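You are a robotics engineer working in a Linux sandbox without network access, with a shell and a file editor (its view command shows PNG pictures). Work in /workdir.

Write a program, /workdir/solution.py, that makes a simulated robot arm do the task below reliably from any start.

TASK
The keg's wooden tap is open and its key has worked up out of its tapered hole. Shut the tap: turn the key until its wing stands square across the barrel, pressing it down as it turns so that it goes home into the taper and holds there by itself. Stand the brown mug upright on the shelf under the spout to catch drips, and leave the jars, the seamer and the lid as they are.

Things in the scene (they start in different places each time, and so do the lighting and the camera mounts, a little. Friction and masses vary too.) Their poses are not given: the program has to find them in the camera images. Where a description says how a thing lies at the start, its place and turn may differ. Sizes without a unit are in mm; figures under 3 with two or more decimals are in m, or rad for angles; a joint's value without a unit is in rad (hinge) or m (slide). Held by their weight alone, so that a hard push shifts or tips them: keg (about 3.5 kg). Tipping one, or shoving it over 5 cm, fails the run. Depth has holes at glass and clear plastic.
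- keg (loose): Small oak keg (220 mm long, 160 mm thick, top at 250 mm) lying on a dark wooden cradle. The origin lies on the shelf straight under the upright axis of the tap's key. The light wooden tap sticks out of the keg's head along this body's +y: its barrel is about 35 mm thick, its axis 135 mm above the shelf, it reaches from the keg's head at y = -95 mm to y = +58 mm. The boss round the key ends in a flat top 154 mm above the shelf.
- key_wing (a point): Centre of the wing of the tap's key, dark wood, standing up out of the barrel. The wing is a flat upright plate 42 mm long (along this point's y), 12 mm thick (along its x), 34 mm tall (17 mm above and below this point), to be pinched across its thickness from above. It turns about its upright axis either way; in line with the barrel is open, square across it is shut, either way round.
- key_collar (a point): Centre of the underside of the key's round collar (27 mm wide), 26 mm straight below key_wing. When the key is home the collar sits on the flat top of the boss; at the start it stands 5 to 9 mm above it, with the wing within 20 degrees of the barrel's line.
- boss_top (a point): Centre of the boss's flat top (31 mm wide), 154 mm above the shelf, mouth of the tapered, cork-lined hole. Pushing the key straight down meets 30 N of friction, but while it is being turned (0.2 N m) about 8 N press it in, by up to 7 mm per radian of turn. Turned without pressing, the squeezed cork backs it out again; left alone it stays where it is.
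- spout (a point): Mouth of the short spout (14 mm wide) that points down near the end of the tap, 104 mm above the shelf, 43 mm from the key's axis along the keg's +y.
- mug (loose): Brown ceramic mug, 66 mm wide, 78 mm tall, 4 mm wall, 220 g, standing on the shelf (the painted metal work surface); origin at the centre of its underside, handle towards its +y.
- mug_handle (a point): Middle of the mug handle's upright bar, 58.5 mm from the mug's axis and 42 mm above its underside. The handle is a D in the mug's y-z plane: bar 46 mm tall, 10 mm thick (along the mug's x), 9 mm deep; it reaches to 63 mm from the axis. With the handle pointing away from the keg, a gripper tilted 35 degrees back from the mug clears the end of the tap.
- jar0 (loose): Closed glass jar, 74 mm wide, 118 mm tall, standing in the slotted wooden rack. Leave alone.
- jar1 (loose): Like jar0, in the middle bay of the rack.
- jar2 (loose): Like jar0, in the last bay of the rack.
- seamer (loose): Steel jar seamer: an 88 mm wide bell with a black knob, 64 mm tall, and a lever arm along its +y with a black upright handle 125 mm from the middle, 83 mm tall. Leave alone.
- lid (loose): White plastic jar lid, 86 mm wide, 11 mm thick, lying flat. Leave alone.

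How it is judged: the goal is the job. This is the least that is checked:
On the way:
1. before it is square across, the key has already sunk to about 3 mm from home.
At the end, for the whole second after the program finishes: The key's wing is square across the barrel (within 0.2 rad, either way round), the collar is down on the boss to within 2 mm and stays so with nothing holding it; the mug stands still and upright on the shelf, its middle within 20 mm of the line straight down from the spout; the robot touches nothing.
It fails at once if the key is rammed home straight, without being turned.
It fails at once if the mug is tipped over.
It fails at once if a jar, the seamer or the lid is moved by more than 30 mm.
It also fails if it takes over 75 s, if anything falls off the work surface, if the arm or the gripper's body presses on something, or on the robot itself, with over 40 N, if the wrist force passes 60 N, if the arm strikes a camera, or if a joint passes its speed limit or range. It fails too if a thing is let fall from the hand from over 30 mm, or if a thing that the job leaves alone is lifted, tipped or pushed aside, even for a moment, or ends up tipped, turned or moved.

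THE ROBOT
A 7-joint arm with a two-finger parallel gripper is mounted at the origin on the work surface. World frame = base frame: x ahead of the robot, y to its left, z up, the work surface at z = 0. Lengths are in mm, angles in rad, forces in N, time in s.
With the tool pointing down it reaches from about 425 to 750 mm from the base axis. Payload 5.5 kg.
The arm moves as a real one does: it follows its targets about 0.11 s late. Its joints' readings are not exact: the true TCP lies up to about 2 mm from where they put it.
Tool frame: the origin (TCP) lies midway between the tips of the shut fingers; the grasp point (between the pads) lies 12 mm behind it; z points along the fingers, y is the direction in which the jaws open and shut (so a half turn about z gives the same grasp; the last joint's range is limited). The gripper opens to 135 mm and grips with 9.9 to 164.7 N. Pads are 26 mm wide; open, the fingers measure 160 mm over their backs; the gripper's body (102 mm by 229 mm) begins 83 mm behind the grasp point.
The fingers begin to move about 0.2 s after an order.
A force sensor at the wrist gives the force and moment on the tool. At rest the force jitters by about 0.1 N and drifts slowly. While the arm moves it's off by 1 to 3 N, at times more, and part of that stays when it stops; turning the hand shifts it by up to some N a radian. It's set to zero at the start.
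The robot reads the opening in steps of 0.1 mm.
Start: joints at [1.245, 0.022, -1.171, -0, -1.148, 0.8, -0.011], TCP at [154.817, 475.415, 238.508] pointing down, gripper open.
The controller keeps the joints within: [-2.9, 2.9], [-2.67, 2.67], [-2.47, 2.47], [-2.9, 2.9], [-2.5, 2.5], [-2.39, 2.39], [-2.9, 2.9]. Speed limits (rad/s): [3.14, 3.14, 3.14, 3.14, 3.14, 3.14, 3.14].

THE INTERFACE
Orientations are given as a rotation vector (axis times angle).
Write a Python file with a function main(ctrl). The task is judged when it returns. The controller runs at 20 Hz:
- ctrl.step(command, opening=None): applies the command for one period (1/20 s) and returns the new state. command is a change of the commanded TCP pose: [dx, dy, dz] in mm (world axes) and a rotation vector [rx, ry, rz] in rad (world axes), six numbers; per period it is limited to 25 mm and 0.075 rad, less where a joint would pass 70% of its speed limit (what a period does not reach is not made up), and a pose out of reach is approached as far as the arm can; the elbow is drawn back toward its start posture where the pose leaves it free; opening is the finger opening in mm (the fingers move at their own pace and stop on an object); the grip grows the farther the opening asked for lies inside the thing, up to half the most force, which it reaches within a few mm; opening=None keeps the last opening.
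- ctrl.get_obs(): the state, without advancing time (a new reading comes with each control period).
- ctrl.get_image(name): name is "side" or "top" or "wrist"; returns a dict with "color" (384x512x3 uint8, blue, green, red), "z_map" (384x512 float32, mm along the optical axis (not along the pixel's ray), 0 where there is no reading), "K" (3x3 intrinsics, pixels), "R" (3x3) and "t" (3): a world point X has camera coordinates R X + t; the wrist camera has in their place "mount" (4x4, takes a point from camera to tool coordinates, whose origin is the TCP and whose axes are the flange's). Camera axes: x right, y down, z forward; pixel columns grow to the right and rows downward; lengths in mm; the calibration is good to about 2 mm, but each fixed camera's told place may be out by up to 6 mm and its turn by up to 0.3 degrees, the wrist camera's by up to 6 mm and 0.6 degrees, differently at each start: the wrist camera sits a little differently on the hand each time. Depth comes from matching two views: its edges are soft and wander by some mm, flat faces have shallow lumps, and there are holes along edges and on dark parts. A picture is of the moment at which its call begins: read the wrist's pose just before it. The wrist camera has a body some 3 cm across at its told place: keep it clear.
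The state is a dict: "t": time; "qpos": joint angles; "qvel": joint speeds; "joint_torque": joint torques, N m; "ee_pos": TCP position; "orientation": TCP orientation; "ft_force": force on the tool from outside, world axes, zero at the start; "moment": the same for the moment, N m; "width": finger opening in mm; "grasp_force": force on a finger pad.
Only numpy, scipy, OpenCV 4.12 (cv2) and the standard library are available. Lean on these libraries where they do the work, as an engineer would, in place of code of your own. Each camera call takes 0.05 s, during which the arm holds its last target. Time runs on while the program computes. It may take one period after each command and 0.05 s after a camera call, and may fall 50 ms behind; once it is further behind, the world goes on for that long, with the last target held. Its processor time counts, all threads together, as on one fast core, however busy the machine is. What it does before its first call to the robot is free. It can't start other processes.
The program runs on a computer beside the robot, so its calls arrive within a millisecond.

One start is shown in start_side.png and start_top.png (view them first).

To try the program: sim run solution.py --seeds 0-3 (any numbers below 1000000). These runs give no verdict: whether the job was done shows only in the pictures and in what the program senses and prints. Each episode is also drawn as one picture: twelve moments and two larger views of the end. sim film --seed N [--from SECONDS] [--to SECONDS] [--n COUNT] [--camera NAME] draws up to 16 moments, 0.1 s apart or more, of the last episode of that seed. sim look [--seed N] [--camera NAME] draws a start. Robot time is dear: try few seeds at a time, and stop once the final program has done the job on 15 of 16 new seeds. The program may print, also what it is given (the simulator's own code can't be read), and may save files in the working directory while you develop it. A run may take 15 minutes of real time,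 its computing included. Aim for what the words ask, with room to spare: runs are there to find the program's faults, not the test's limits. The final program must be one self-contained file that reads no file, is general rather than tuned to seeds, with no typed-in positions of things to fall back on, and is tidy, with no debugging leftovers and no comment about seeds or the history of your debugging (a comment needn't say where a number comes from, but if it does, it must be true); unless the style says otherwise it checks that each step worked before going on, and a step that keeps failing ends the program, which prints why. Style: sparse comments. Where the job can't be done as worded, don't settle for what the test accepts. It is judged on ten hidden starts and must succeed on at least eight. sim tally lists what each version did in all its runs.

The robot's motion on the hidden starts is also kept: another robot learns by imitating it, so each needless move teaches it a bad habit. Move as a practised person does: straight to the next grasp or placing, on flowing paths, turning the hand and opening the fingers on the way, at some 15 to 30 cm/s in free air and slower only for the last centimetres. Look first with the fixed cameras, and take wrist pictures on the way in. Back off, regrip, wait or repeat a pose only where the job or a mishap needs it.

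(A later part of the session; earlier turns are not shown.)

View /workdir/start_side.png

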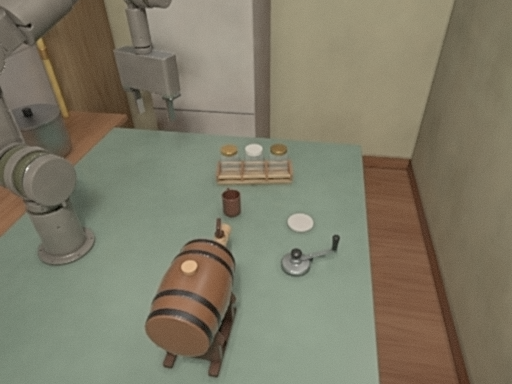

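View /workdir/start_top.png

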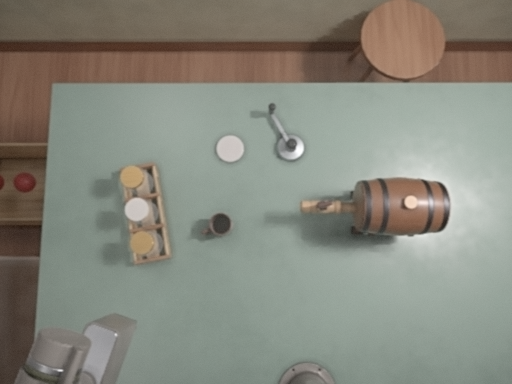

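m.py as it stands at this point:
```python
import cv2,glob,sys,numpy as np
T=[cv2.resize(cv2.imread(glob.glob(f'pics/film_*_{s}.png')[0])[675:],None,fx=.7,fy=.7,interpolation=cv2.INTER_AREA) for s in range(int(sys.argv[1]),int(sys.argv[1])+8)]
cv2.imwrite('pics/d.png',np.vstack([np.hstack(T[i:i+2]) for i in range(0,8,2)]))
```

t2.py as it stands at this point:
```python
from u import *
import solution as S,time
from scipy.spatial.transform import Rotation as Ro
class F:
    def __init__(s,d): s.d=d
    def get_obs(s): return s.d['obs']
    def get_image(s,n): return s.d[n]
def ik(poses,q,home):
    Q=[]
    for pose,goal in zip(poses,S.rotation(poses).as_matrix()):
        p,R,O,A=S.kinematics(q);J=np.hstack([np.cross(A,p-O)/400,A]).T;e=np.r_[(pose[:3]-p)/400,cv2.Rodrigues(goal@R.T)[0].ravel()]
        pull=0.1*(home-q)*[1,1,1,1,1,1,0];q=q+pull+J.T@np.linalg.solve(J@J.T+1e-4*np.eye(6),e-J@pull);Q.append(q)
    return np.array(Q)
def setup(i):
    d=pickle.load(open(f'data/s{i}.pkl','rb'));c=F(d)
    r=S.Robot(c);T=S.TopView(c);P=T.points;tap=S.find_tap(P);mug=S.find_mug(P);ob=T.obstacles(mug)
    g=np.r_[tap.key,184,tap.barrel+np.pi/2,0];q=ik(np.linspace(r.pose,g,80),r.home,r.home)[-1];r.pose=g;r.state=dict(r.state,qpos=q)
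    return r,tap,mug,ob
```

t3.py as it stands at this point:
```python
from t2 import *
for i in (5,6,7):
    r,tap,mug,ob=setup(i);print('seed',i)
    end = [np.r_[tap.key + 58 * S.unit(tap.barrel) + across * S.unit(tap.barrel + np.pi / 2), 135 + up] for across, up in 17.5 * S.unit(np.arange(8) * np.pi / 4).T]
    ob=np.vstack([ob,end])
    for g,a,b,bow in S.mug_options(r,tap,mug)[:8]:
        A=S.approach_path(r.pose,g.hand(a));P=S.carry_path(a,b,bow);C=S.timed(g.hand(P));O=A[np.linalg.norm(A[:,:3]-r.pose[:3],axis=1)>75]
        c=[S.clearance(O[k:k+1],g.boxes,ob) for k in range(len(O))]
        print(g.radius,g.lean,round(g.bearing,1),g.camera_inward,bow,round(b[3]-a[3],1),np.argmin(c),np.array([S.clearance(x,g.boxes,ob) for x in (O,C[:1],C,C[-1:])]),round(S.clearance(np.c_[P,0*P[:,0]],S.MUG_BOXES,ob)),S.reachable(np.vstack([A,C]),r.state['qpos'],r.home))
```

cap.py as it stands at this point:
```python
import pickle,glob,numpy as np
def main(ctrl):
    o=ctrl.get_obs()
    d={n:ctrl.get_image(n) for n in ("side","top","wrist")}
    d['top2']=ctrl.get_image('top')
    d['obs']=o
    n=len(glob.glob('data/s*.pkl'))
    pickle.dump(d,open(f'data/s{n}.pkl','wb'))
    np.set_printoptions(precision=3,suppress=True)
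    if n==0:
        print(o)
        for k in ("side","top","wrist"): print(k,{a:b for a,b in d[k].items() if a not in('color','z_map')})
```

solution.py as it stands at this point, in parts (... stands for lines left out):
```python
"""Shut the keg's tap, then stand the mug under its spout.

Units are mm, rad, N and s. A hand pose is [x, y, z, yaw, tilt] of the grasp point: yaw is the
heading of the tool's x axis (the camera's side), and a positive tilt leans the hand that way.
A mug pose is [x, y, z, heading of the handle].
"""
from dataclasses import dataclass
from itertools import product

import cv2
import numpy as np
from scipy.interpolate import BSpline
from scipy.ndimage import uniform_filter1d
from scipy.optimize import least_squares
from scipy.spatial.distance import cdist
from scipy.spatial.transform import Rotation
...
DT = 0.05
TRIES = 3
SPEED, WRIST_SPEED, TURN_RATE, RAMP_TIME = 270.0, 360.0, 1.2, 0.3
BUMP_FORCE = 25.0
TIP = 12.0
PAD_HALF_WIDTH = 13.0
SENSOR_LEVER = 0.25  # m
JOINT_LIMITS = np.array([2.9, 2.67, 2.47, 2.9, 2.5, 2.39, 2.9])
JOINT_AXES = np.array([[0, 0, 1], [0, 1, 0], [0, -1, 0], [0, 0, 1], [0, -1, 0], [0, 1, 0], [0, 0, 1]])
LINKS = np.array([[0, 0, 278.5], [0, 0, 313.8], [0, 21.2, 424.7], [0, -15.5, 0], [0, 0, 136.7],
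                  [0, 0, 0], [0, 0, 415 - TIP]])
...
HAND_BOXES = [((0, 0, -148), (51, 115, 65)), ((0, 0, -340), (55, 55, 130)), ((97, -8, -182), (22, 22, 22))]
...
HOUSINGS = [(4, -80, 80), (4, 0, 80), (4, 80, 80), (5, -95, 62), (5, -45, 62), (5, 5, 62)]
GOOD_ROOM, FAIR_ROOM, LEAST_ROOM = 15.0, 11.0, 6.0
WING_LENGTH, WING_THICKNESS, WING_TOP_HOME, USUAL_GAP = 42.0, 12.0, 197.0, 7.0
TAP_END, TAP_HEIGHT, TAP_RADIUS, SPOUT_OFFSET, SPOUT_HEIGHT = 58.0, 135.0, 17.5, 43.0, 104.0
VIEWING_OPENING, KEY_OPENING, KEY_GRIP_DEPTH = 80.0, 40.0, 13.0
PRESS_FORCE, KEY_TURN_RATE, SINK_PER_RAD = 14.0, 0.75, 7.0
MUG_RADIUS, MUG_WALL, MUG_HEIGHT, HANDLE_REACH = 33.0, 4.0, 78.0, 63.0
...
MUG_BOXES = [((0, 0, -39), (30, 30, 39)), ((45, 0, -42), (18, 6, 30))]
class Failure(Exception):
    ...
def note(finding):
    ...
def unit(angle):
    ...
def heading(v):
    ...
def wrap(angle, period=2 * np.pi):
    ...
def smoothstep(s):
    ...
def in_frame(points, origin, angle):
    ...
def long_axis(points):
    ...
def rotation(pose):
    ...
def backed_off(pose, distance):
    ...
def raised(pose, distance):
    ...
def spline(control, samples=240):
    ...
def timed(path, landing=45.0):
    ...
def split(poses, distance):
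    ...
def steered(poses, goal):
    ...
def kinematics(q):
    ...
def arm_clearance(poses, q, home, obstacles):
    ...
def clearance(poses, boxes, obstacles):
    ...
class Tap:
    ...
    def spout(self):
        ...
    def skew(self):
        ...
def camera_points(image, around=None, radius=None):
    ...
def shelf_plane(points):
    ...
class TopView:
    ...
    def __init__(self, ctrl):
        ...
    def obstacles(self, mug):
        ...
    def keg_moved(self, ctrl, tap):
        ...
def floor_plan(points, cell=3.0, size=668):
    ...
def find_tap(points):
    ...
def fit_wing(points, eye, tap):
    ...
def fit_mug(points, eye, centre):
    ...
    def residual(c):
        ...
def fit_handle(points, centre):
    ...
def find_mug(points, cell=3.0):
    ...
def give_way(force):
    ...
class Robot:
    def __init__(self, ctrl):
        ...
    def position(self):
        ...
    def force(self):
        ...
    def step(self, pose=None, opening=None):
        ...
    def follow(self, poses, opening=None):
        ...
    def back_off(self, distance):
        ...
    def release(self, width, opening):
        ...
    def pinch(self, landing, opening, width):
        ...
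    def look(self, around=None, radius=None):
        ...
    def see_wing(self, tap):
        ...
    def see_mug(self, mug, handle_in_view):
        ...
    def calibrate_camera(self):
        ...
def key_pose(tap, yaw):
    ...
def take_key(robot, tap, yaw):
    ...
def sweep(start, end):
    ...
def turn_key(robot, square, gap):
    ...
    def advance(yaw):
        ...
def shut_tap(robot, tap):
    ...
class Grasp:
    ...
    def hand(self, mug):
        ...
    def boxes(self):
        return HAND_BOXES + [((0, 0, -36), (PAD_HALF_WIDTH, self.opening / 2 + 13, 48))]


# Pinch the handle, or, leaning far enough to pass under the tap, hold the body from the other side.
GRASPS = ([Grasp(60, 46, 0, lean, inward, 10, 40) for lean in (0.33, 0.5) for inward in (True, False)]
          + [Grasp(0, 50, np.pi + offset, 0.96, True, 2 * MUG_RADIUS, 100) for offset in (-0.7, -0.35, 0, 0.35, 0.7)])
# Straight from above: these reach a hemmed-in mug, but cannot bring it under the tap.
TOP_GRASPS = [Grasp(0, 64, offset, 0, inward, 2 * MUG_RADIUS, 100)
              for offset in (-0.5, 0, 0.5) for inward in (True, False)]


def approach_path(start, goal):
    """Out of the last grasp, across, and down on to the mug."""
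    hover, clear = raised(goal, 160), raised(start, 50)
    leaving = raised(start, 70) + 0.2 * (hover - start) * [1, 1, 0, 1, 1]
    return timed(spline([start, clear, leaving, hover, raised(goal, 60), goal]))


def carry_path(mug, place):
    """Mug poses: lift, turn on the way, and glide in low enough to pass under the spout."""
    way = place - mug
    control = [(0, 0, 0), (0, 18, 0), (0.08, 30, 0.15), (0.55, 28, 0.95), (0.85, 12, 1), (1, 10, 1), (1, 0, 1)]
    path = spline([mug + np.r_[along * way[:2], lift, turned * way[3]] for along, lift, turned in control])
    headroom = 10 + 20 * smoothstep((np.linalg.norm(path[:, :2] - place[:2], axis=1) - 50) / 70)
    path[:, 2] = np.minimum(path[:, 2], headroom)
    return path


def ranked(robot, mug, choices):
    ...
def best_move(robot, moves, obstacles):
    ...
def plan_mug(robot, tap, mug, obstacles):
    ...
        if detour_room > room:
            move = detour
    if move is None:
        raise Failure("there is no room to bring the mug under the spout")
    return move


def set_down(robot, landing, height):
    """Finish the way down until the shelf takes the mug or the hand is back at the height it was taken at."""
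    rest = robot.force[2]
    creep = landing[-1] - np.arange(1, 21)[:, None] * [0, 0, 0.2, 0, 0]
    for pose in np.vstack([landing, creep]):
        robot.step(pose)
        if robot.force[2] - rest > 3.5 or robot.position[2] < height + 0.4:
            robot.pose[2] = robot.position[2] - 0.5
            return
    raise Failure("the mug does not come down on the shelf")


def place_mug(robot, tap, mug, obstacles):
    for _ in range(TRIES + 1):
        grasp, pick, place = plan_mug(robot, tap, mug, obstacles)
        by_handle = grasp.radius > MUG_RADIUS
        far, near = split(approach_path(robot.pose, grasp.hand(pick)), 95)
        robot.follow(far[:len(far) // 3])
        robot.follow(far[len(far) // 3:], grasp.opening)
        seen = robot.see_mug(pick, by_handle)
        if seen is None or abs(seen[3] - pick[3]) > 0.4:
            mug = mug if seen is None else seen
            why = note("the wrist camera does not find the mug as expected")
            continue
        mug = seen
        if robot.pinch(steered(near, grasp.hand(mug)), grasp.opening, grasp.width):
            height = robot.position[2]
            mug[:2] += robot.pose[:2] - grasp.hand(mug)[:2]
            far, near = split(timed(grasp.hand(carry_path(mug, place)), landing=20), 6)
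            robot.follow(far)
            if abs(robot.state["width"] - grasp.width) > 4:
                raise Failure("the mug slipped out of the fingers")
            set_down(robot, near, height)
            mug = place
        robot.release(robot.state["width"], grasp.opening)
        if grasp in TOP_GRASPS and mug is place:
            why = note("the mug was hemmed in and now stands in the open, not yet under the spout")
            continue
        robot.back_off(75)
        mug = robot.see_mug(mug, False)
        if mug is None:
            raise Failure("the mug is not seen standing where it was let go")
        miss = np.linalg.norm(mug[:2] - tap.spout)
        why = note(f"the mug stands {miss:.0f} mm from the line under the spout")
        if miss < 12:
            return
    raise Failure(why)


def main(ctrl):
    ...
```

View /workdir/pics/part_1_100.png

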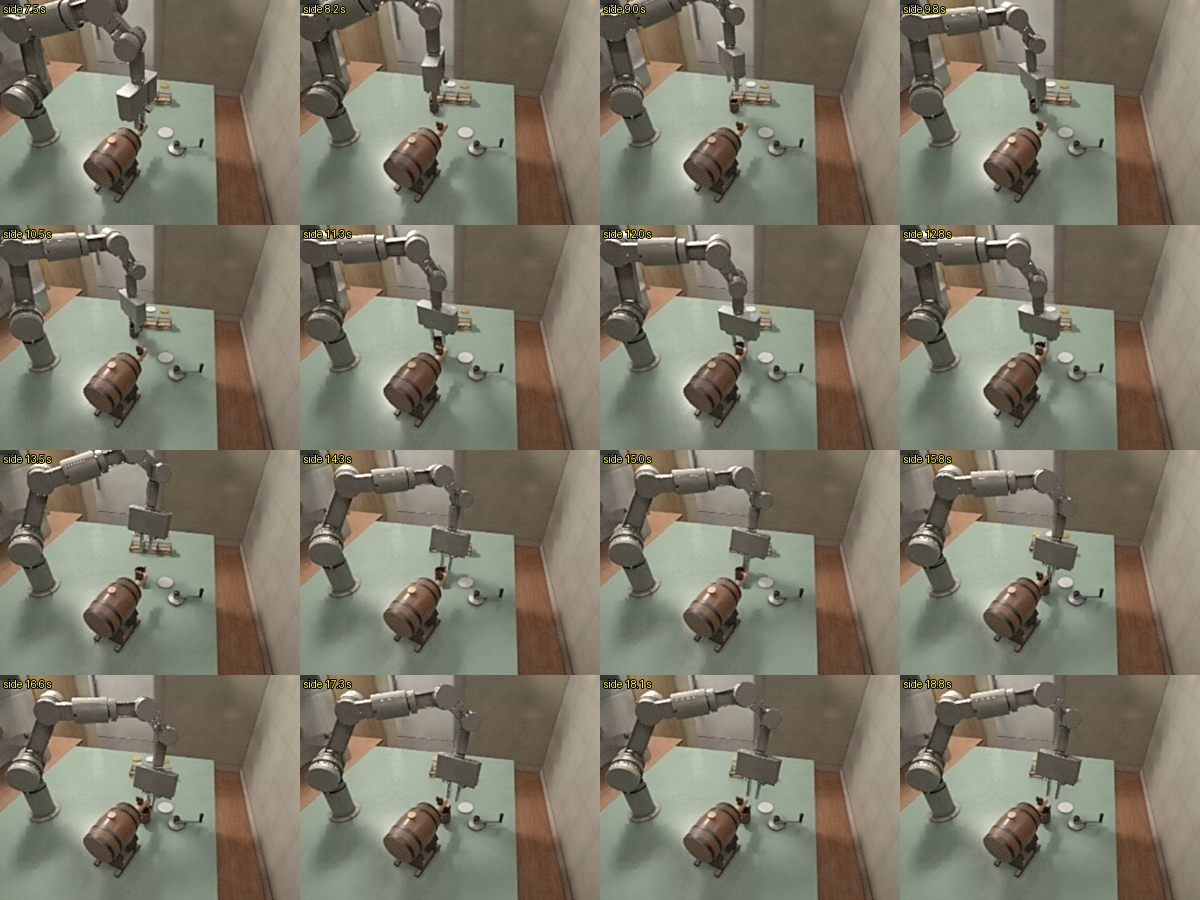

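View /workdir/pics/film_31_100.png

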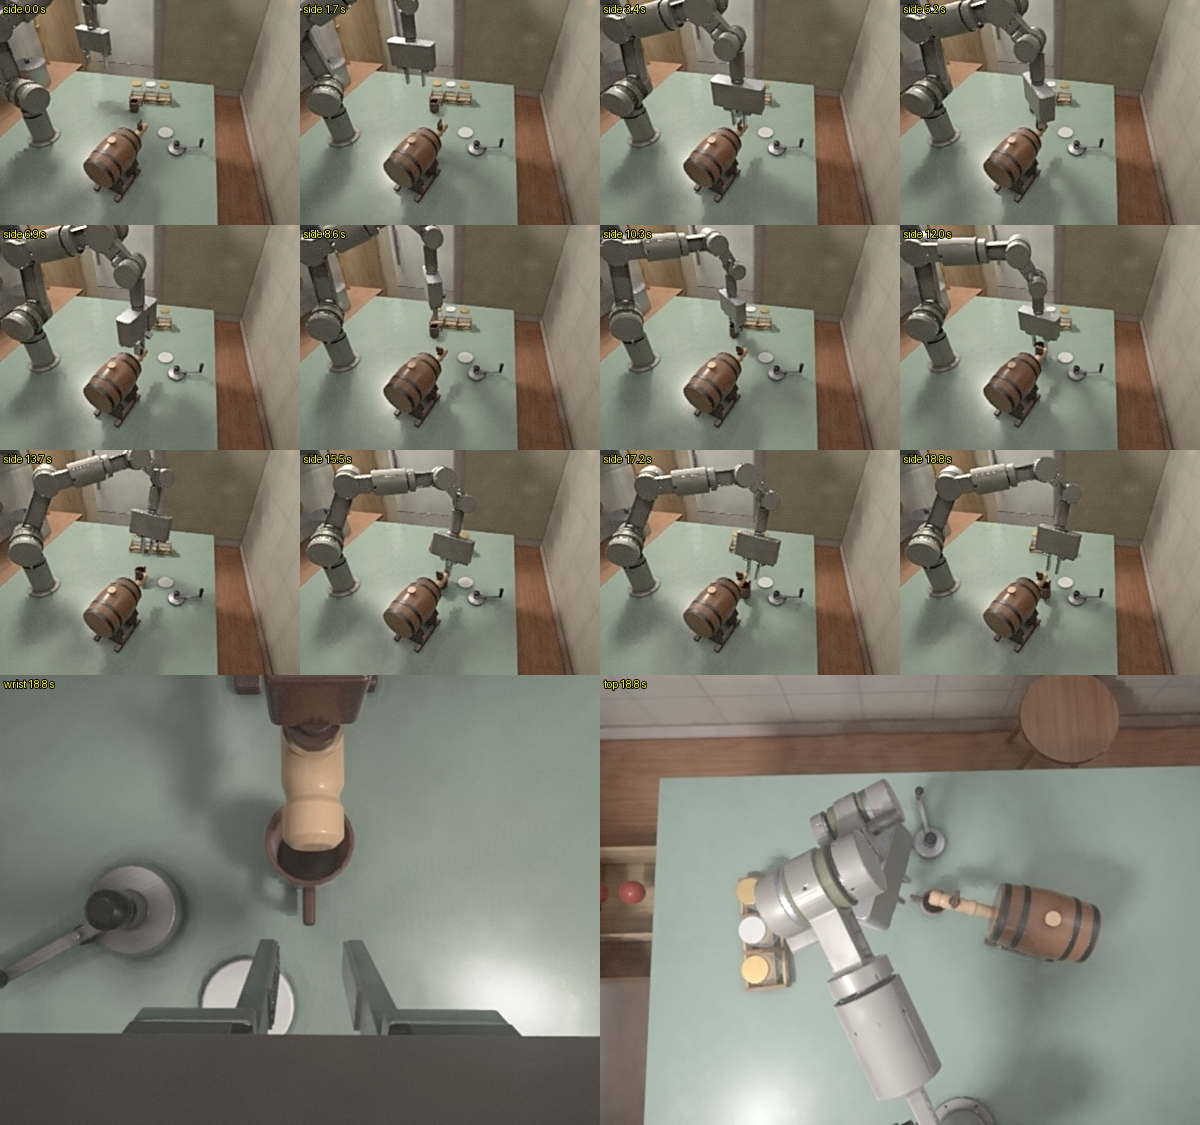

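```bash
cd /workdir; sim run solution.py --seeds 200-207 | sed 's/(forces smoothed.*limit)//' | grep -v -e drawn -e printed; python3 m.py 200
```

View /workdir/pics/d.png

```text
seed 200: ran (15.82 s, 0.28 s of it while the program computed)
  peaks : {'wrist_N': 17.98, 'joint_speed': 0.34}
    the key is 0.5 mm from home and 0.00 rad from square
    the mug stands 1 mm from the line under the spout
    done: the tap is shut and the mug stands under the spout
seed 201: ran (16.1 s)
  peaks : {'wrist_N': 14.9, 'joint_speed': 0.29}
    the key is -0.2 mm from home and 0.02 rad from square
    the mug stands 2 mm from the line under the spout
    done: the tap is shut and the mug stands under the spout
seed 202: ran (14.8 s)
  peaks : {'wrist_N': 15.17, 'joint_speed': 0.29}
    the key is -0.0 mm from home and 0.03 rad from square
    the mug stands 2 mm from the line under the spout
    done: the tap is shut and the mug stands under the spout
seed 203: ran (25.6 s, 1.2 s of it while the program computed)
  peaks : {'wrist_N': 16.68, 'joint_speed': 0.44}
    the key is -0.1 mm from home and 0.02 rad from square
    the mug was hemmed in and now stands in the open, not yet under the spout
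    the mug was hemmed in and now stands in the open, not yet under the spout
    the mug was hemmed in and now stands in the open, not yet under the spout
    the mug was hemmed in and now stands in the open, not yet under the spout
    stopped: the mug was hemmed in and now stands in the open, not yet under the spout
seed 204: ran (15.1 s)
  peaks : {'wrist_N': 13.78, 'joint_speed': 0.3}
    the key is 0.3 mm from home and 0.02 rad from square
    the mug stands 2 mm from the line under the spout
    done: the tap is shut and the mug stands under the spout
seed 205: ran (15.35 s)
  peaks : {'wrist_N': 15.9, 'joint_speed': 0.38}
    the key is -0.2 mm from home and 0.04 rad from square
    the mug stands 0 mm from the line under the spout
    done: the tap is shut and the mug stands under the spout
seed 206: ran (24.78 s, 0.83 s of it while the program computed)
  peaks : {'wrist_N': 15.41, 'joint_speed': 0.41}
    the key is 0.2 mm from home and 0.04 rad from square
    the mug was hemmed in and now stands in the open, not yet under the spout
    the mug was hemmed in and now stands in the open, not yet under the spout
    the mug was hemmed in and now stands in the open, not yet under the spout
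    the mug was hemmed in and now stands in the open, not yet under the spout
    stopped: the mug was hemmed in and now stands in the open, not yet under the spout
seed 207: ran (12.95 s)
  peaks : {'wrist_N': 19.82, 'joint_speed': 0.32}
    the key is -0.0 mm from home and 0.02 rad from square
    the mug stands 1 mm from the line under the spout
    done: the tap is shut and the mug stands under the spout
8 run
```

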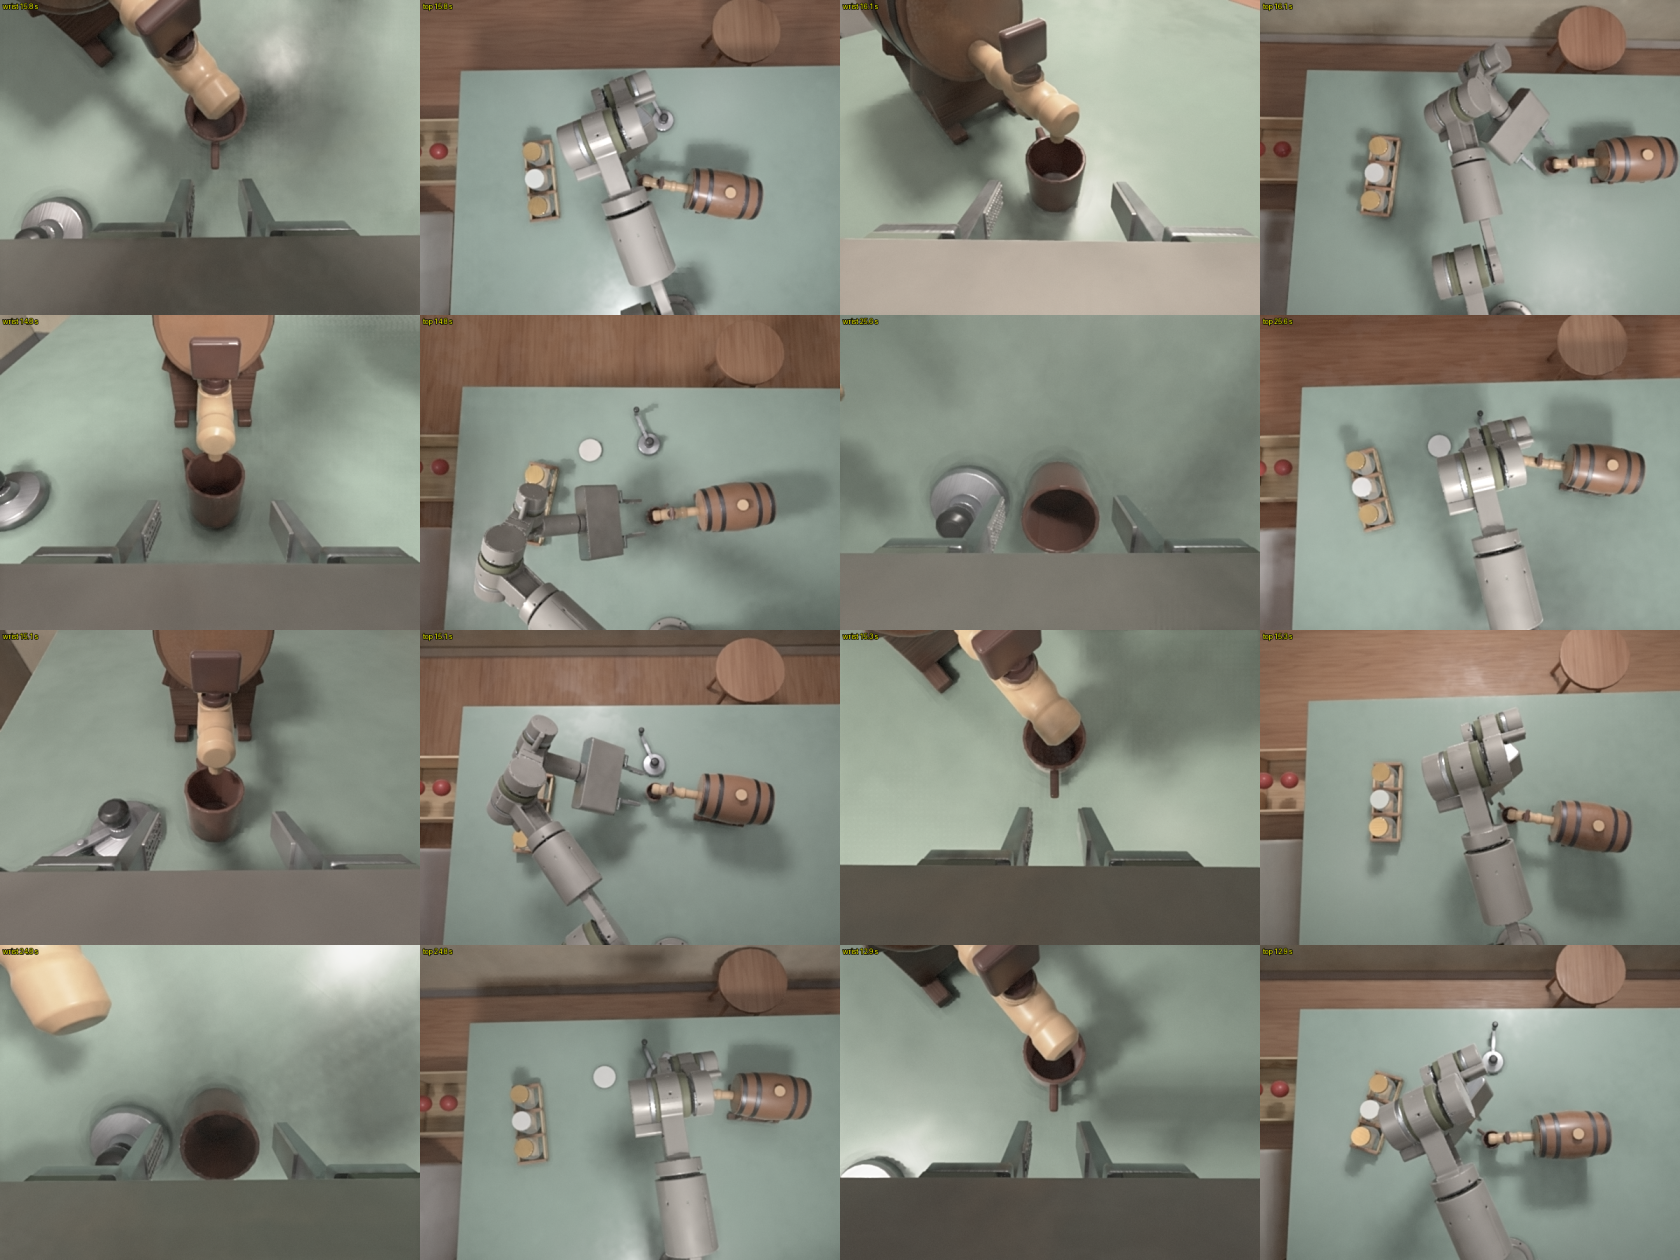

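```bash
cd /workdir; sed -i "s/n=len(glob.glob('data\/s\*.pkl'))/import uuid;n='x'+uuid.uuid4().hex[:6]/; s/d={n:ctrl.get_image(n) for n in (\"side\",\"top\",\"wrist\")}/d={n:ctrl.get_image(n) for n in ('top','wrist')}/; /top2/d; s/    np.set_printoptions.*/    print('FILE',n)/" cap.py
cap(){ sim run cap.py --seeds $1 | awk '/^seed .*ran/{gsub(":","",$2);s=$2} /FILE/{print "mv data/s"$2".pkl data/s"s".pkl"}' | sh; }
cap 203; cap 206; cap 100; cap 300-339; ls data | grep -c ^s
cat > t9.py <<'E'
from t2 import *
import sys,glob,re
bm=S.best_move;last=[]
def spy(*a):
    r=bm(*a);last.append(round(r[1]));return r
S.best_move=spy
def job(i):
    r,tap,m,ob=setup(i);seq=[];m0=m;last.clear();t=time.process_time();I=scat(-ob[:,1],ob[:,0],(-520,150),(330,850),.5,cv2.applyColorMap(ob[:,2:].clip(0,255).astype('uint8'),cv2.COLORMAP_TURBO)[:,0],100)
    px=lambda p:(int((520-p[1])*.5),int((850-p[0])*.5))
    def dm(m,c): cv2.circle(I,px(m),16,c);cv2.line(I,px(m),px(m[:2]+63*S.unit(m[3])),c)
    dm(m,(0,0,0));cv2.circle(I,px(tap.spout),16,(0,0,255));cv2.putText(I,str(i),(5,20),0,.6,(0,0,0))
    try:
        for k in range(3):
            g,a,b,*x=S.plan_mug(r,tap,m,ob);seq.append((g.radius,g.lean,*x,round(b[3]-a[3],1)));C=S.carry_path(a,b,*x);dm(b,(0,150,0));cv2.polylines(I,[np.array([px(p) for p in C])],False,(255,0,0))
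            if g.lean>0: break
            q=ik(np.vstack([S.approach_path(r.pose,g.hand(a)),S.timed(g.hand(C))]),r.state['qpos'],r.home)[-1]
            r.pose=g.hand(b);r.state=dict(r.state,qpos=q);m=b
    except S.Failure: seq.append('F')
    return f"{i} key{tap.key.round()} {np.degrees(tap.barrel):.0f} {m0} {seq} {last} {time.process_time()-t:.2f}",I,len(seq)>1 or seq[-1]=='F' or last[-1]<15 or i in(203,206)
import multiprocessing as M
R=M.Pool(4).map(job,sorted(int(re.findall(r'\d+',f)[0]) for f in glob.glob('data/s[0-9]*.pkl')))
for r in R: print(r[0])
T=[r[1] for r in R if r[2]];T+=[T[0]*0]*(-len(T)%4)
cv2.imwrite('pics/d.png',np.vstack([np.hstack(T[i:i+4]) for i in range(0,len(T),4)]))
E
OMP_NUM_THREADS=1 python3 t9.py
```

View /workdir/pics/d.png

```text
51
0 key[ 569. -148.] 73 [455.57 239.74   0.     1.26] [(60, 0.33, np.float64(0.0))] [21] 0.08
1 key[607. -21.] 106 [578.33 241.98   0.    -0.17] [(60, 0.33, np.float64(1.3))] [17] 0.08
2 key[540. -24.] 76 [551.44 167.46   0.    -1.94] [(0, 0.96, np.float64(-0.2))] [21] 0.23
3 key[532. -40.] 93 [424.62 258.64   0.     2.69] [(60, 0.33, np.float64(-0.4))] [17] 0.04
4 key[493. -91.] 75 [450.05 237.77   0.    -2.48] [(0, 0.96, np.float64(0.6))] [17] 0.11
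5 key[ 628. -112.] 82 [386.13 214.68   0.     2.23] [(60, 0.33, np.float64(-0.1))] [17] 0.06
6 key[428. -15.] 86 [471.85 165.18   0.    -2.43] [(0, 0.96, np.float64(0.1))] [19] 0.07
7 key[ 596. -138.] 81 [440.73 313.9    0.     2.84] [(60, 0.33, np.float64(-0.7))] [17] 0.04
100 key[562.   6.] 74 [430.88 337.76   0.     0.79] [(0, 0, np.float64(0.5)), (60, 0.33, np.float64(0.0))] [6, 22, 21] 0.77
203 key[606. -67.] 81 [593.27 323.56   0.    -0.41] [(0, 0, np.float64(1.1)), (0, 0, np.float64(0.0)), (0, 0, np.float64(0.0))] [10, 16, 6, 21, 6, 21] 1.59
206 key[616. -89.] 83 [597.12 179.56   0.     0.11] [(0, 0, np.float64(1.0)), (0, 0, np.float64(0.0)), (0, 0, np.float64(0.0))] [6, 24, 6, 24, 6, 24] 1.15
300 key[ 430. -191.] 82 [451.54 139.4    0.     0.25] [(60, 0.33, np.float64(0.5))] [17] 0.04
301 key[ 414. -178.] 105 [542.14 262.46   0.    -2.48] [(60, 0.33, np.float64(-1.3))] [17] 0.08
302 key[ 653. -137.] 92 [591.8  103.64   0.    -1.55] [(0, 0.96, np.float64(0.0))] [15] 0.05
303 key[ 560. -133.] 82 [556.45 275.63   0.    -1.39] [(60, 0.33, np.float64(2.1))] [17] 0.06
304 key[512.  44.] 94 [460.5  304.29   0.    -0.43] [(60, 0.33, np.float64(1.4))] [17] 0.04
305 key[621. -96.] 92 [570.57 109.83   0.     2.89] [(60, 0.33, np.float64(-0.6))] [17] 0.03
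306 key[440. -69.] 103 [458.03 163.77   0.    -0.19] [(60, 0.33, np.float64(1.3))] [17] 0.03
307 key[528.  11.] 104 [532.17 298.23   0.     2.7 ] [(60, 0.33, np.float64(-0.2))] [17] 0.03
308 key[ 663. -119.] 89 [420.32 142.77   0.    -0.51] [(60, 0.33, np.float64(1.4))] [17] 0.03
309 key[ 577. -119.] 94 [488.12 277.47   0.     1.7 ] [(60, 0.33, np.float64(-0.1))] [21] 0.04
310 key[653. -97.] 95 [454.37 226.27   0.    -0.62] [(0, 0.96, np.float64(0.2))] [19] 0.04
311 key[ 511. -150.] 97 [611.87 197.88   0.     1.56] [(60, 0.33, np.float64(0.1))] [21] 0.03
312 key[617.  12.] 73 [333.92 294.02   0.    -0.04] [(60, 0.5, np.float64(1.3))] [15] 0.33
313 key[525.  29.] 86 [433.42 220.86   0.    -2.52] [(0, 0.96, np.float64(0.2))] [12] 0.80
314 key[628. -93.] 93 [432.4   97.77   0.     0.56] [(60, 0.33, np.float64(0.4))] [17] 0.07
315 key[639. -21.] 98 [537.55 328.38   0.    -2.93] [(60, 0.33, np.float64(-0.9))] [13] 0.29
316 key[ 572. -115.] 91 [539.03 261.95   0.    -0.2 ] [(60, 0.33, np.float64(1.1))] [17] 0.08
317 key[542. -17.] 100 [450.61 170.83   0.     1.27] [(60, 0.33, np.float64(0.1))] [20] 0.03
318 key[ 571. -119.] 76 [418.61 275.95   0.     1.64] [(60, 0.33, np.float64(0.0))] [20] 0.03
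319 key[579. -35.] 82 [523.91 155.91   0.     0.02] [(60, 0.33, np.float64(0.7))] [17] 0.03
320 key[484. -90.] 95 [508.02 285.27   0.     1.3 ] [(0, 0.96, np.float64(2.1))] [17] 0.14
321 key[ 555. -135.] 97 [447.51  92.12   0.     1.84] [(60, 0.33, np.float64(-0.1))] [21] 0.05
322 key[498.  -7.] 82 [467.36 280.72   0.    -2.05] [(60, 0.33, np.float64(3.5))] [18] 0.52
323 key[ 583. -145.] 98 [582.04 138.93   0.    -1.25] [(0, 0.96, np.float64(0.2))] [21] 0.07
324 key[ 461. -135.] 83 [445.73 250.49   0.    -0.36] [(60, 0.33, np.float64(1.1))] [17] 0.04
325 key[478. -66.] 95 [487.42 143.89   0.     2.26] [(60, 0.33, np.float64(-0.3))] [20] 0.03
326 key[ 433. -160.] 104 [531.23 316.35   0.     1.66] [(60, 0.33, np.float64(0.2))] [21] 0.07
327 key[500. -10.] 77 [611.57 337.64   0.    -2.01] [(60, 0.33, np.float64(-2.2))] [17] 0.32
328 key[477. -85.] 96 [486.67 269.5    0.     1.07] [(0, 0, np.float64(0.3)), (60, 0.33, np.float64(0.0))] [10, 12, 20] 1.90
329 key[531.  -5.] 106 [425.14 220.28   0.    -0.61] [(0, 0.96, np.float64(-0.3))] [16] 0.09
330 key[ 646. -116.] 82 [459.37 150.08   0.    -1.09] [(0, 0.96, np.float64(-0.3))] [19] 0.15
331 key[414. -87.] 83 [606.27 243.54   0.     0.34] [(0, 0.96, np.float64(-0.6))] [16] 0.30
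332 key[587.  12.] 96 [634.09 172.01   0.    -2.89] [(0, 0, np.float64(4.2)), (0, 0, np.float64(0.0)), (0, 0, np.float64(0.0))] [6, 11, 6, 11, 6, 34] 2.34
333 key[588.  62.] 100 [482.03 162.64   0.     1.25] [(60, 0.33, np.float64(0.1))] [20] 0.06
334 key[583.  -9.] 83 [541.37 351.35   0.     0.92] [(0, 0, np.float64(0.5)), (60, 0.33, np.float64(0.0))] [6, 14, 21] 1.75
335 key[ 574. -196.] 85 [353.89 246.39   0.    -0.59] [(60, 0.33, np.float64(1.4))] [17] 0.05
336 key[ 529. -208.] 74 [498.11 191.39   0.    -2.78] [(0, 0.96, np.float64(0.2))] [21] 0.12
337 key[567. -43.] 104 [484.96 193.15   0.     0.95] [(60, 0.33, np.float64(0.2))] [17] 0.04
338 key[674.  68.] 93 [594.44 203.07   0.     1.91] [(60, 0.33, np.float64(0.1))] [20] 0.03
339 key[430. -91.] 102 [405.52 227.57   0.     2.61] [(60, 0.33, np.float64(-0.1))] [17] 0.04
```

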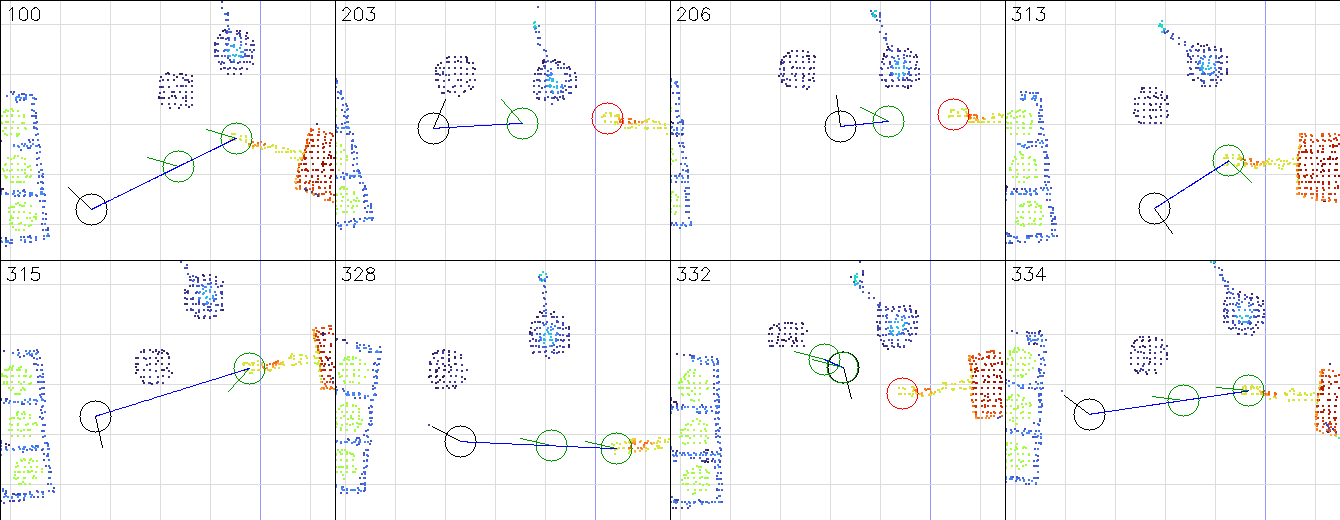

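```bash
cd /workdir; python3 - <<'E'
s=open('solution.py').read()
def rep(a,b,n=1):
    global s
    assert s.count(a)>=1,a
    s=s.replace(a,b)
def cut(a,b,new):
    global s
    i=s.index(a);j=s.index(b);s=s[:i]+new+s[j:]
rep('''Grasp(0, 64, offset, 0, inward, 2 * MUG_RADIUS, 100)
              for offset in (-0.5, 0, 0.5)''','''Grasp(0, 68, offset, 0, inward, 2 * MUG_RADIUS, 100)
              for offset in (-0.7, 0, 0.7)''')
cut("def carry_path","def set_down",'''def carry_path(mug, place, bow):
    """Mug poses: lift, turn on the way, bow toward the robot if asked, and glide in low under the spout."""
    way, inward = place - mug, -bow * unit(heading(mug + place))
    control = [(0, 0, 0, 0), (0, 0, 18, 0), (0.08, 0.8, 30, 0.15), (0.55, 1, 28, 0.95), (0.85, 0.4, 12, 1),
               (1, 0, 10, 1), (1, 0, 0, 1)]
    path = spline([mug + np.r_[along * way[:2] + bowed * inward, lift, turned * way[3]]
                   for along, bowed, lift, turned in control])
    headroom = 10 + 20 * smoothstep((np.linalg.norm(path[:, :2] - place[:2], axis=1) - 50) / 70)
    path[:, 2] = np.minimum(path[:, 2], headroom)
    return path


def carry_clearance(grasp, carry, obstacles):
    mugs = np.vstack([carry[::10], carry[-1]])
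    return min(clearance(grasp.hand(mugs), grasp.boxes, obstacles),
               clearance(np.pad(mugs, ((0, 0), (0, 1))), MUG_BOXES, obstacles) + 5)


def ranked(robot, mug, choices):
    """Each (grasp, place, penalty) as moves (grasp, pick, place, bow), those with the least turning first."""
    moves = []
    for (grasp, place, penalty), bow in product(choices, (0, 55)):
        pick, place = mug.copy(), place.copy()
        for pose in pick, place:
            # Whole turns are chosen to keep the last joint within its range.
            yaw, middle = grasp.hand(pose)[3], heading(pose) + np.pi
            pose[3] += middle + wrap(yaw - middle) - yaw
        effort = 0.6 * abs(grasp.hand(pick)[3] - robot.pose[3]) + abs(place[3] - pick[3]) + penalty + bow / 70
        moves.append((effort, grasp, pick, place, bow))
    return [move[1:] for move in sorted(moves, key=lambda move: move[0])]


def best_move(robot, moves, obstacles):
    """The first move that leaves good room, or else the roomiest one; and its room."""

    def rooms(grasp, pick, place, bow):
        yield clearance(grasp.hand(np.array([pick, place])), grasp.boxes, obstacles)
        carry = carry_path(pick, place, bow)
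        yield carry_clearance(grasp, carry, obstacles)
        approach = approach_path(robot.pose, grasp.hand(pick))
        away = approach[np.linalg.norm(approach[:, :3] - robot.pose[:3], axis=1) > 75]
        yield clearance(away[::2], grasp.boxes, obstacles)
        poses = np.vstack([approach, timed(grasp.hand(carry))])
        yield arm_clearance(poses, robot.state["qpos"], robot.home, obstacles)

    best, most_room = None, LEAST_ROOM
    for move in moves:
        for room in accumulate(rooms(*move), min):
            if room < most_room + 1:
                break
        else:
            best, most_room = move, room
            if room > GOOD_ROOM:
                break
    return best, most_room


def open_places(tap, obstacles):
    """Places in front of the tap from which the mug can be carried straight in by its handle."""
    for distance, side, swing in product((130, 180), SWINGS, SWINGS):
        place = np.r_[tap.spout + distance * unit(tap.barrel + side), 0, tap.barrel + swing]
        if carry_clearance(GRASPS[0], carry_path(place, np.r_[tap.spout, place[2:]], 0), obstacles) > GOOD_ROOM:
            yield place


def plan_mug(robot, tap, mug, obstacles):
    """A move to under the spout or, where there is no room for that, first out into the open."""
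    # The top camera sees neither the spout nor the underside of the tap's end.
    end = [np.r_[tap.key + TAP_END * unit(tap.barrel) + across * unit(tap.barrel + np.pi / 2), TAP_HEIGHT + up]
           for across, up in TAP_RADIUS * unit(np.arange(8) * np.pi / 4).T]
    obstacles = np.vstack([obstacles, end, np.r_[tap.spout, SPOUT_HEIGHT]])
    direct = [(grasp, np.r_[tap.spout, 0, tap.barrel + swing - grasp.bearing], 1.2 * grasp.lean + 0.6 * abs(swing))
              for grasp, swing in product(GRASPS, SWINGS)]
    move, room = best_move(robot, ranked(robot, mug, direct), obstacles)
    if room < FAIR_ROOM:
        staged = [(grasp, place, np.linalg.norm([place[:2] - mug[:2], place[:2] - tap.spout], axis=1).sum() / 60)
                  for grasp, place in product(TOP_GRASPS, open_places(tap, obstacles))]
        detour, detour_room = best_move(robot, ranked(robot, mug, staged), obstacles)
        if detour_room > room:
            move = detour
    if move is None:
        raise Failure("there is no room to bring the mug under the spout")
    return move


''')
rep("import product","import accumulate, product")
rep("for distance, side, swing in product((130, 180), SWINGS, SWINGS)","for distance, side, swing in product((130, 180), (-0.5, 0, 0.5, 1), (-0.6, 0, 0.6))")
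rep("\n\ndef approach_path","# Directions from which the hand may hold the mug under the spout, relative to the barrel.\nSWINGS = (0, -0.35, 0.35, -0.7, 0.7)\n\n\ndef approach_path")
rep("grasp, pick, place = plan_mug","grasp, pick, place, bow = plan_mug")
rep("grasp.hand(carry_path(mug, place))","grasp.hand(carry_path(mug, place, bow))")
open('solution.py','w').write(s)
E
sed -i 's/round(b\[3\]-a\[3\],1)/round(float(b[3]-a[3]),1)/' t9.py; OMP_NUM_THREADS=1 python3 t9.py | cut -d' ' -f1,4-;  grep -n -B3 -A3 "^SWINGS" solution.py
```

View /workdir/pics/d.png

```text
0 -148.] 73 [455.57 239.74   0.     1.26] [(60, 0.33, 0, 0.0)] [21] 0.04
1 106 [578.33 241.98   0.    -0.17] [(60, 0.33, 0, 1.3)] [17] 0.04
2 76 [551.44 167.46   0.    -1.94] [(0, 0.96, 0, -0.2)] [21] 0.10
3 93 [424.62 258.64   0.     2.69] [(60, 0.33, 0, -0.4)] [17] 0.03
4 75 [450.05 237.77   0.    -2.48] [(0, 0.96, 0, 0.6)] [17] 0.13
5 -112.] 82 [386.13 214.68   0.     2.23] [(60, 0.33, 0, -0.1)] [17] 0.05
6 86 [471.85 165.18   0.    -2.43] [(0, 0.96, 0, 0.1)] [19] 0.07
7 -138.] 81 [440.73 313.9    0.     2.84] [(60, 0.33, 0, -0.7)] [17] 0.05
100  6.] 74 [430.88 337.76   0.     0.79] [(0, 0, 0, -0.1), (60, 0.33, 0, 0.2)] [6, 21, 20] 1.27
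203 81 [593.27 323.56   0.    -0.41] [(60, 0.33, 55, 1.8)] [16] 0.11
206 83 [597.12 179.56   0.     0.11] ['F'] [6, 6] 0.63
300 -191.] 82 [451.54 139.4    0.     0.25] [(60, 0.33, 0, 0.5)] [17] 0.05
301 -178.] 105 [542.14 262.46   0.    -2.48] [(60, 0.33, 0, -1.3)] [17] 0.06
302 -137.] 92 [591.8  103.64   0.    -1.55] [(0, 0.96, 0, 0.0)] [15] 0.06
303 -133.] 82 [556.45 275.63   0.    -1.39] [(60, 0.33, 0, 2.1)] [17] 0.06
304 44.] 94 [460.5  304.29   0.    -0.43] [(60, 0.33, 0, 1.4)] [17] 0.04
305 92 [570.57 109.83   0.     2.89] [(60, 0.33, 0, -0.6)] [17] 0.03
306 103 [458.03 163.77   0.    -0.19] [(60, 0.33, 0, 1.3)] [17] 0.03
307 11.] 104 [532.17 298.23   0.     2.7 ] [(60, 0.33, 0, -0.2)] [17] 0.03
308 -119.] 89 [420.32 142.77   0.    -0.51] [(60, 0.33, 0, 1.4)] [17] 0.05
309 -119.] 94 [488.12 277.47   0.     1.7 ] [(60, 0.33, 0, -0.1)] [21] 0.05
310 95 [454.37 226.27   0.    -0.62] [(0, 0.96, 0, 0.2)] [19] 0.06
311 -150.] 97 [611.87 197.88   0.     1.56] [(60, 0.33, 0, 0.1)] [21] 0.05
312 12.] 73 [333.92 294.02   0.    -0.04] [(60, 0.5, 55, 1.3)] [19] 0.19
313 29.] 86 [433.42 220.86   0.    -2.52] [(0, 0.96, 0, 0.2)] [12] 0.89
314 93 [432.4   97.77   0.     0.56] [(60, 0.33, 0, 0.4)] [17] 0.04
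315 98 [537.55 328.38   0.    -2.93] [(60, 0.33, 0, -0.9)] [13] 0.29
316 -115.] 91 [539.03 261.95   0.    -0.2 ] [(60, 0.33, 0, 1.1)] [17] 0.04
317 100 [450.61 170.83   0.     1.27] [(60, 0.33, 0, 0.1)] [20] 0.05
318 -119.] 76 [418.61 275.95   0.     1.64] [(60, 0.33, 0, 0.0)] [20] 0.06
319 82 [523.91 155.91   0.     0.02] [(60, 0.33, 0, 0.7)] [17] 0.05
320 95 [508.02 285.27   0.     1.3 ] [(0, 0.96, 0, 2.1)] [17] 0.08
321 -135.] 97 [447.51  92.12   0.     1.84] [(60, 0.33, 0, -0.1)] [21] 0.07
322 -7.] 82 [467.36 280.72   0.    -2.05] [(60, 0.33, 0, 3.5)] [18] 1.05
323 -145.] 98 [582.04 138.93   0.    -1.25] [(0, 0.96, 0, 0.2)] [21] 0.09
324 -135.] 83 [445.73 250.49   0.    -0.36] [(60, 0.33, 0, 1.1)] [17] 0.05
325 95 [487.42 143.89   0.     2.26] [(60, 0.33, 0, -0.3)] [20] 0.05
326 -160.] 104 [531.23 316.35   0.     1.66] [(60, 0.33, 0, 0.2)] [21] 0.07
327 77 [611.57 337.64   0.    -2.01] [(60, 0.33, 0, -2.2)] [17] 0.47
328 96 [486.67 269.5    0.     1.07] [(0, 0, 0, 0.0), (60, 0.33, 0, 0.2)] [10, 12, 20] 4.21
329 -5.] 106 [425.14 220.28   0.    -0.61] [(0, 0.96, 0, -0.3)] [16] 0.08
330 -116.] 82 [459.37 150.08   0.    -1.09] [(0, 0.96, 0, -0.3)] [19] 0.07
331 83 [606.27 243.54   0.     0.34] [(0, 0.96, 0, -0.6)] [16] 0.46
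332 12.] 96 [634.09 172.01   0.    -2.89] ['F'] [6, 6] 0.32
333 62.] 100 [482.03 162.64   0.     1.25] [(60, 0.33, 0, 0.1)] [20] 0.05
334 -9.] 83 [541.37 351.35   0.     0.92] [(0, 0, 0, -0.1), (60, 0.33, 0, 0.3)] [6, 14, 20] 2.68
335 -196.] 85 [353.89 246.39   0.    -0.59] [(60, 0.33, 0, 1.4)] [17] 0.06
336 -208.] 74 [498.11 191.39   0.    -2.78] [(0, 0.96, 0, 0.2)] [21] 0.11
337 104 [484.96 193.15   0.     0.95] [(60, 0.33, 0, 0.2)] [17] 0.05
338 68.] 93 [594.44 203.07   0.     1.91] [(60, 0.33, 0, 0.1)] [20] 0.04
339 102 [405.52 227.57   0.     2.61] [(60, 0.33, 0, -0.1)] [17] 0.05
566-TOP_GRASPS = [Grasp(0, 68, offset, 0, inward, 2 * MUG_RADIUS, 100)
567-              for offset in (-0.7, 0, 0.7) for inward in (True, False)]
568-# Directions from which the hand may hold the mug under the spout, relative to the barrel.
569:SWINGS = (0, -0.35, 0.35, -0.7, 0.7)
570-
571-
572-def approach_path(start, goal):
```

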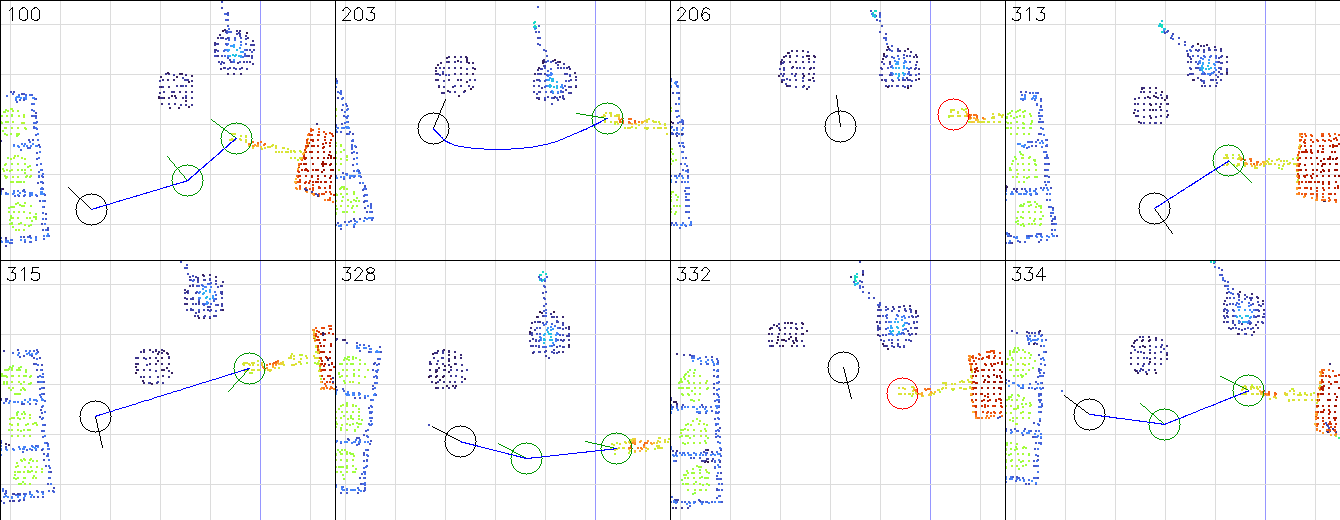

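```bash
cd /workdir; cat > t3.py <<'E'
from t2 import *
def cl(poses,boxes,ob):
    L=(ob-poses[:,None,:3])@S.rotation(poses).as_matrix();best=(1e9,)
    for j,(c,h) in enumerate(boxes):
        g=np.linalg.norm(np.maximum(abs(L-c)-h,0),axis=2);i,k=np.unravel_index(g.argmin(),g.shape)
        if g.min()<best[0]: best=(round(g.min()),f'b{j} {i}/{len(poses)}',ob[k].astype(int).tolist())
    return best
for i in (206,332,313,315,328):
    r,tap,mug,ob=setup(i);print('seed',i,tap.spout,mug);seen=set()
    ch=[(g,np.r_[tap.spout,0,tap.barrel+s-g.bearing],1.2*g.lean+.6*abs(s)) for g in S.GRASPS for s in S.SWINGS]
    mv=S.ranked(r,mug,ch)[:3]+S.ranked(r,mug,[(g,np.r_[tap.spout+180*S.unit(tap.barrel+.5),0,tap.barrel],0) for g in S.TOP_GRASPS])[:5 if i in(332,328) else 0]
    for g,a,b,bow in mv:
        A=S.approach_path(r.pose,g.hand(a));P=S.carry_path(a,b,bow)[::10];O=A[np.linalg.norm(A[:,:3]-r.pose[:3],axis=1)>75]
        print(g.radius,g.lean,round(g.bearing,1),bow,round(b[3]-a[3],1),cl(O,g.boxes,ob),cl(g.hand(P),g.boxes,ob),cl(np.c_[P,0*P[:,0]],S.MUG_BOXES,ob),round(S.arm_clearance(np.vstack([A,S.timed(g.hand(S.carry_path(a,b,bow)))]),r.state['qpos'],r.home,ob)))
E
python3 t3.py
```

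```text
seed 206 [620.82 -46.24] [597.12 179.56   0.     0.11]
60 0.33 0 0 0.6 (31, 'b3 35/36', [674, 243, 14]) (7, 'b3 13/24', [696, 63, 67]) (0, 'b0 20/24', [621, -73, 11]) 236
60 0.33 0 0 1.0 (31, 'b3 35/36', [674, 243, 14]) (16, 'b3 15/24', [693, 65, 53]) (0, 'b0 21/24', [621, -73, 11]) 233
60 0.5 0 0 0.6 (32, 'b3 37/38', [674, 243, 14]) (7, 'b3 13/24', [696, 63, 67]) (0, 'b0 20/24', [621, -73, 11]) 0
seed 332 [583.29  54.9 ] [634.09 172.01   0.    -2.89]
60 0.33 0 0 -1.0 (0, 'b0 18/27', [581, 51, 151]) (0, 'b0 0/24', [581, 40, 149]) (0, 'b0 19/24', [582, 29, 14]) 186
60 0.33 0 0 -1.4 (0, 'b0 18/27', [581, 51, 151]) (0, 'b0 0/24', [581, 40, 149]) (0, 'b0 19/24', [582, 29, 14]) 186
0 0.96 3.8 0 0.0 (33, 'b0 46/47', [800, 150, 70]) (2, 'b0 23/24', [704, 79, 66]) (0, 'b0 20/24', [582, 29, 14]) 0
0 0 0 0 -1.7 (17, 'b0 27/28', [592, 62, 149]) (17, 'b0 0/24', [592, 62, 149]) (50, 'b0 0/24', [677, 253, 11]) 218
0 0 -0.7 0 -1.7 (2, 'b0 27/28', [592, 62, 149]) (2, 'b0 0/24', [592, 62, 149]) (50, 'b0 0/24', [677, 253, 11]) 218
0 0 0.7 0 -1.7 (31, 'b3 0/30', [589, 27, 204]) (21, 'b0 11/24', [581, 62, 150]) (50, 'b0 0/24', [677, 253, 11]) 218
0 0 0 55 -1.7 (17, 'b0 27/28', [592, 62, 149]) (12, 'b0 8/24', [588, 31, 193]) (50, 'b0 0/24', [677, 253, 11]) 218
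0 0 -0.7 55 -1.7 (2, 'b0 27/28', [592, 62, 149]) (2, 'b0 0/24', [592, 62, 149]) (50, 'b0 0/24', [677, 253, 11]) 218
seed 313 [528.1   72.34] [433.42 220.86   0.    -2.52]
0 0.96 3.8 0 0.2 (7, 'b1 51/52', [433, 448, 129]) (7, 'b1 0/24', [433, 448, 129]) (50, 'b0 17/24', [517, 57, 137]) 87
0 0.96 3.1 0 0.2 (26, 'b3 3/44', [529, 41, 200]) (27, 'b0 23/24', [538, 79, 147]) (50, 'b0 17/24', [517, 57, 137]) 0
0 0.96 3.5 0 0.2 (12, 'b0 46/48', [441, 457, 129]) (12, 'b0 0/24', [441, 457, 129]) (50, 'b0 17/24', [517, 57, 137]) 86
seed 315 [633.04  21.67] [537.55 328.38   0.    -2.93]
60 0.33 0 0 -0.9 (13, 'b0 40/43', [430, 436, 130]) (13, 'b0 0/24', [430, 436, 130]) (10, 'b0 11/24', [605, 204, 18]) 228
60 0.33 0 0 -1.3 (13, 'b0 40/43', [430, 436, 130]) (13, 'b0 0/24', [430, 436, 130]) (10, 'b0 11/24', [605, 204, 18]) 229
60 0.5 0 0 -0.9 (13, 'b0 42/44', [430, 436, 130]) (13, 'b0 0/24', [430, 436, 130]) (10, 'b0 11/24', [605, 204, 18]) 251
seed 328 [472.56 -42.15] [486.67 269.5    0.     1.07]
60 0.33 0 0 0.3 (10, 'b3 46/47', [518, 332, 21]) (10, 'b3 0/24', [518, 332, 21]) (7, 'b1 0/24', [518, 332, 21]) 230
60 0.33 0 0 -0.1 (10, 'b3 46/47', [518, 332, 21]) (10, 'b3 0/24', [518, 332, 21]) (7, 'b1 0/24', [518, 332, 21]) 231
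60 0.33 0 0 0.6 (10, 'b3 46/47', [518, 332, 21]) (10, 'b3 0/24', [518, 332, 21]) (7, 'b1 0/24', [518, 332, 21]) 227
0 0 -0.7 0 0.6 (32, 'b3 0/41', [472, -70, 202]) (47, 'b0 23/24', [471, -31, 148]) (7, 'b1 0/24', [518, 332, 21]) 230
0 0 0 0 0.6 (32, 'b3 0/41', [472, -70, 202]) (67, 'b3 0/24', [518, 332, 21]) (7, 'b1 0/24', [518, 332, 21]) 230
0 0 0.7 0 0.6 (32, 'b3 0/41', [472, -70, 202]) (55, 'b3 0/24', [518, 332, 21]) (7, 'b1 0/24', [518, 332, 21]) 230
0 0 -0.7 55 0.6 (32, 'b3 0/41', [472, -70, 202]) (47, 'b0 23/24', [471, -31, 148]) (7, 'b1 0/24', [518, 332, 21]) 230
0 0 0.7 0 0.6 (33, 'b3 0/42', [472, -70, 202]) (55, 'b3 0/24', [518, 332, 21]) (7, 'b1 0/24', [518, 332, 21]) 230
```

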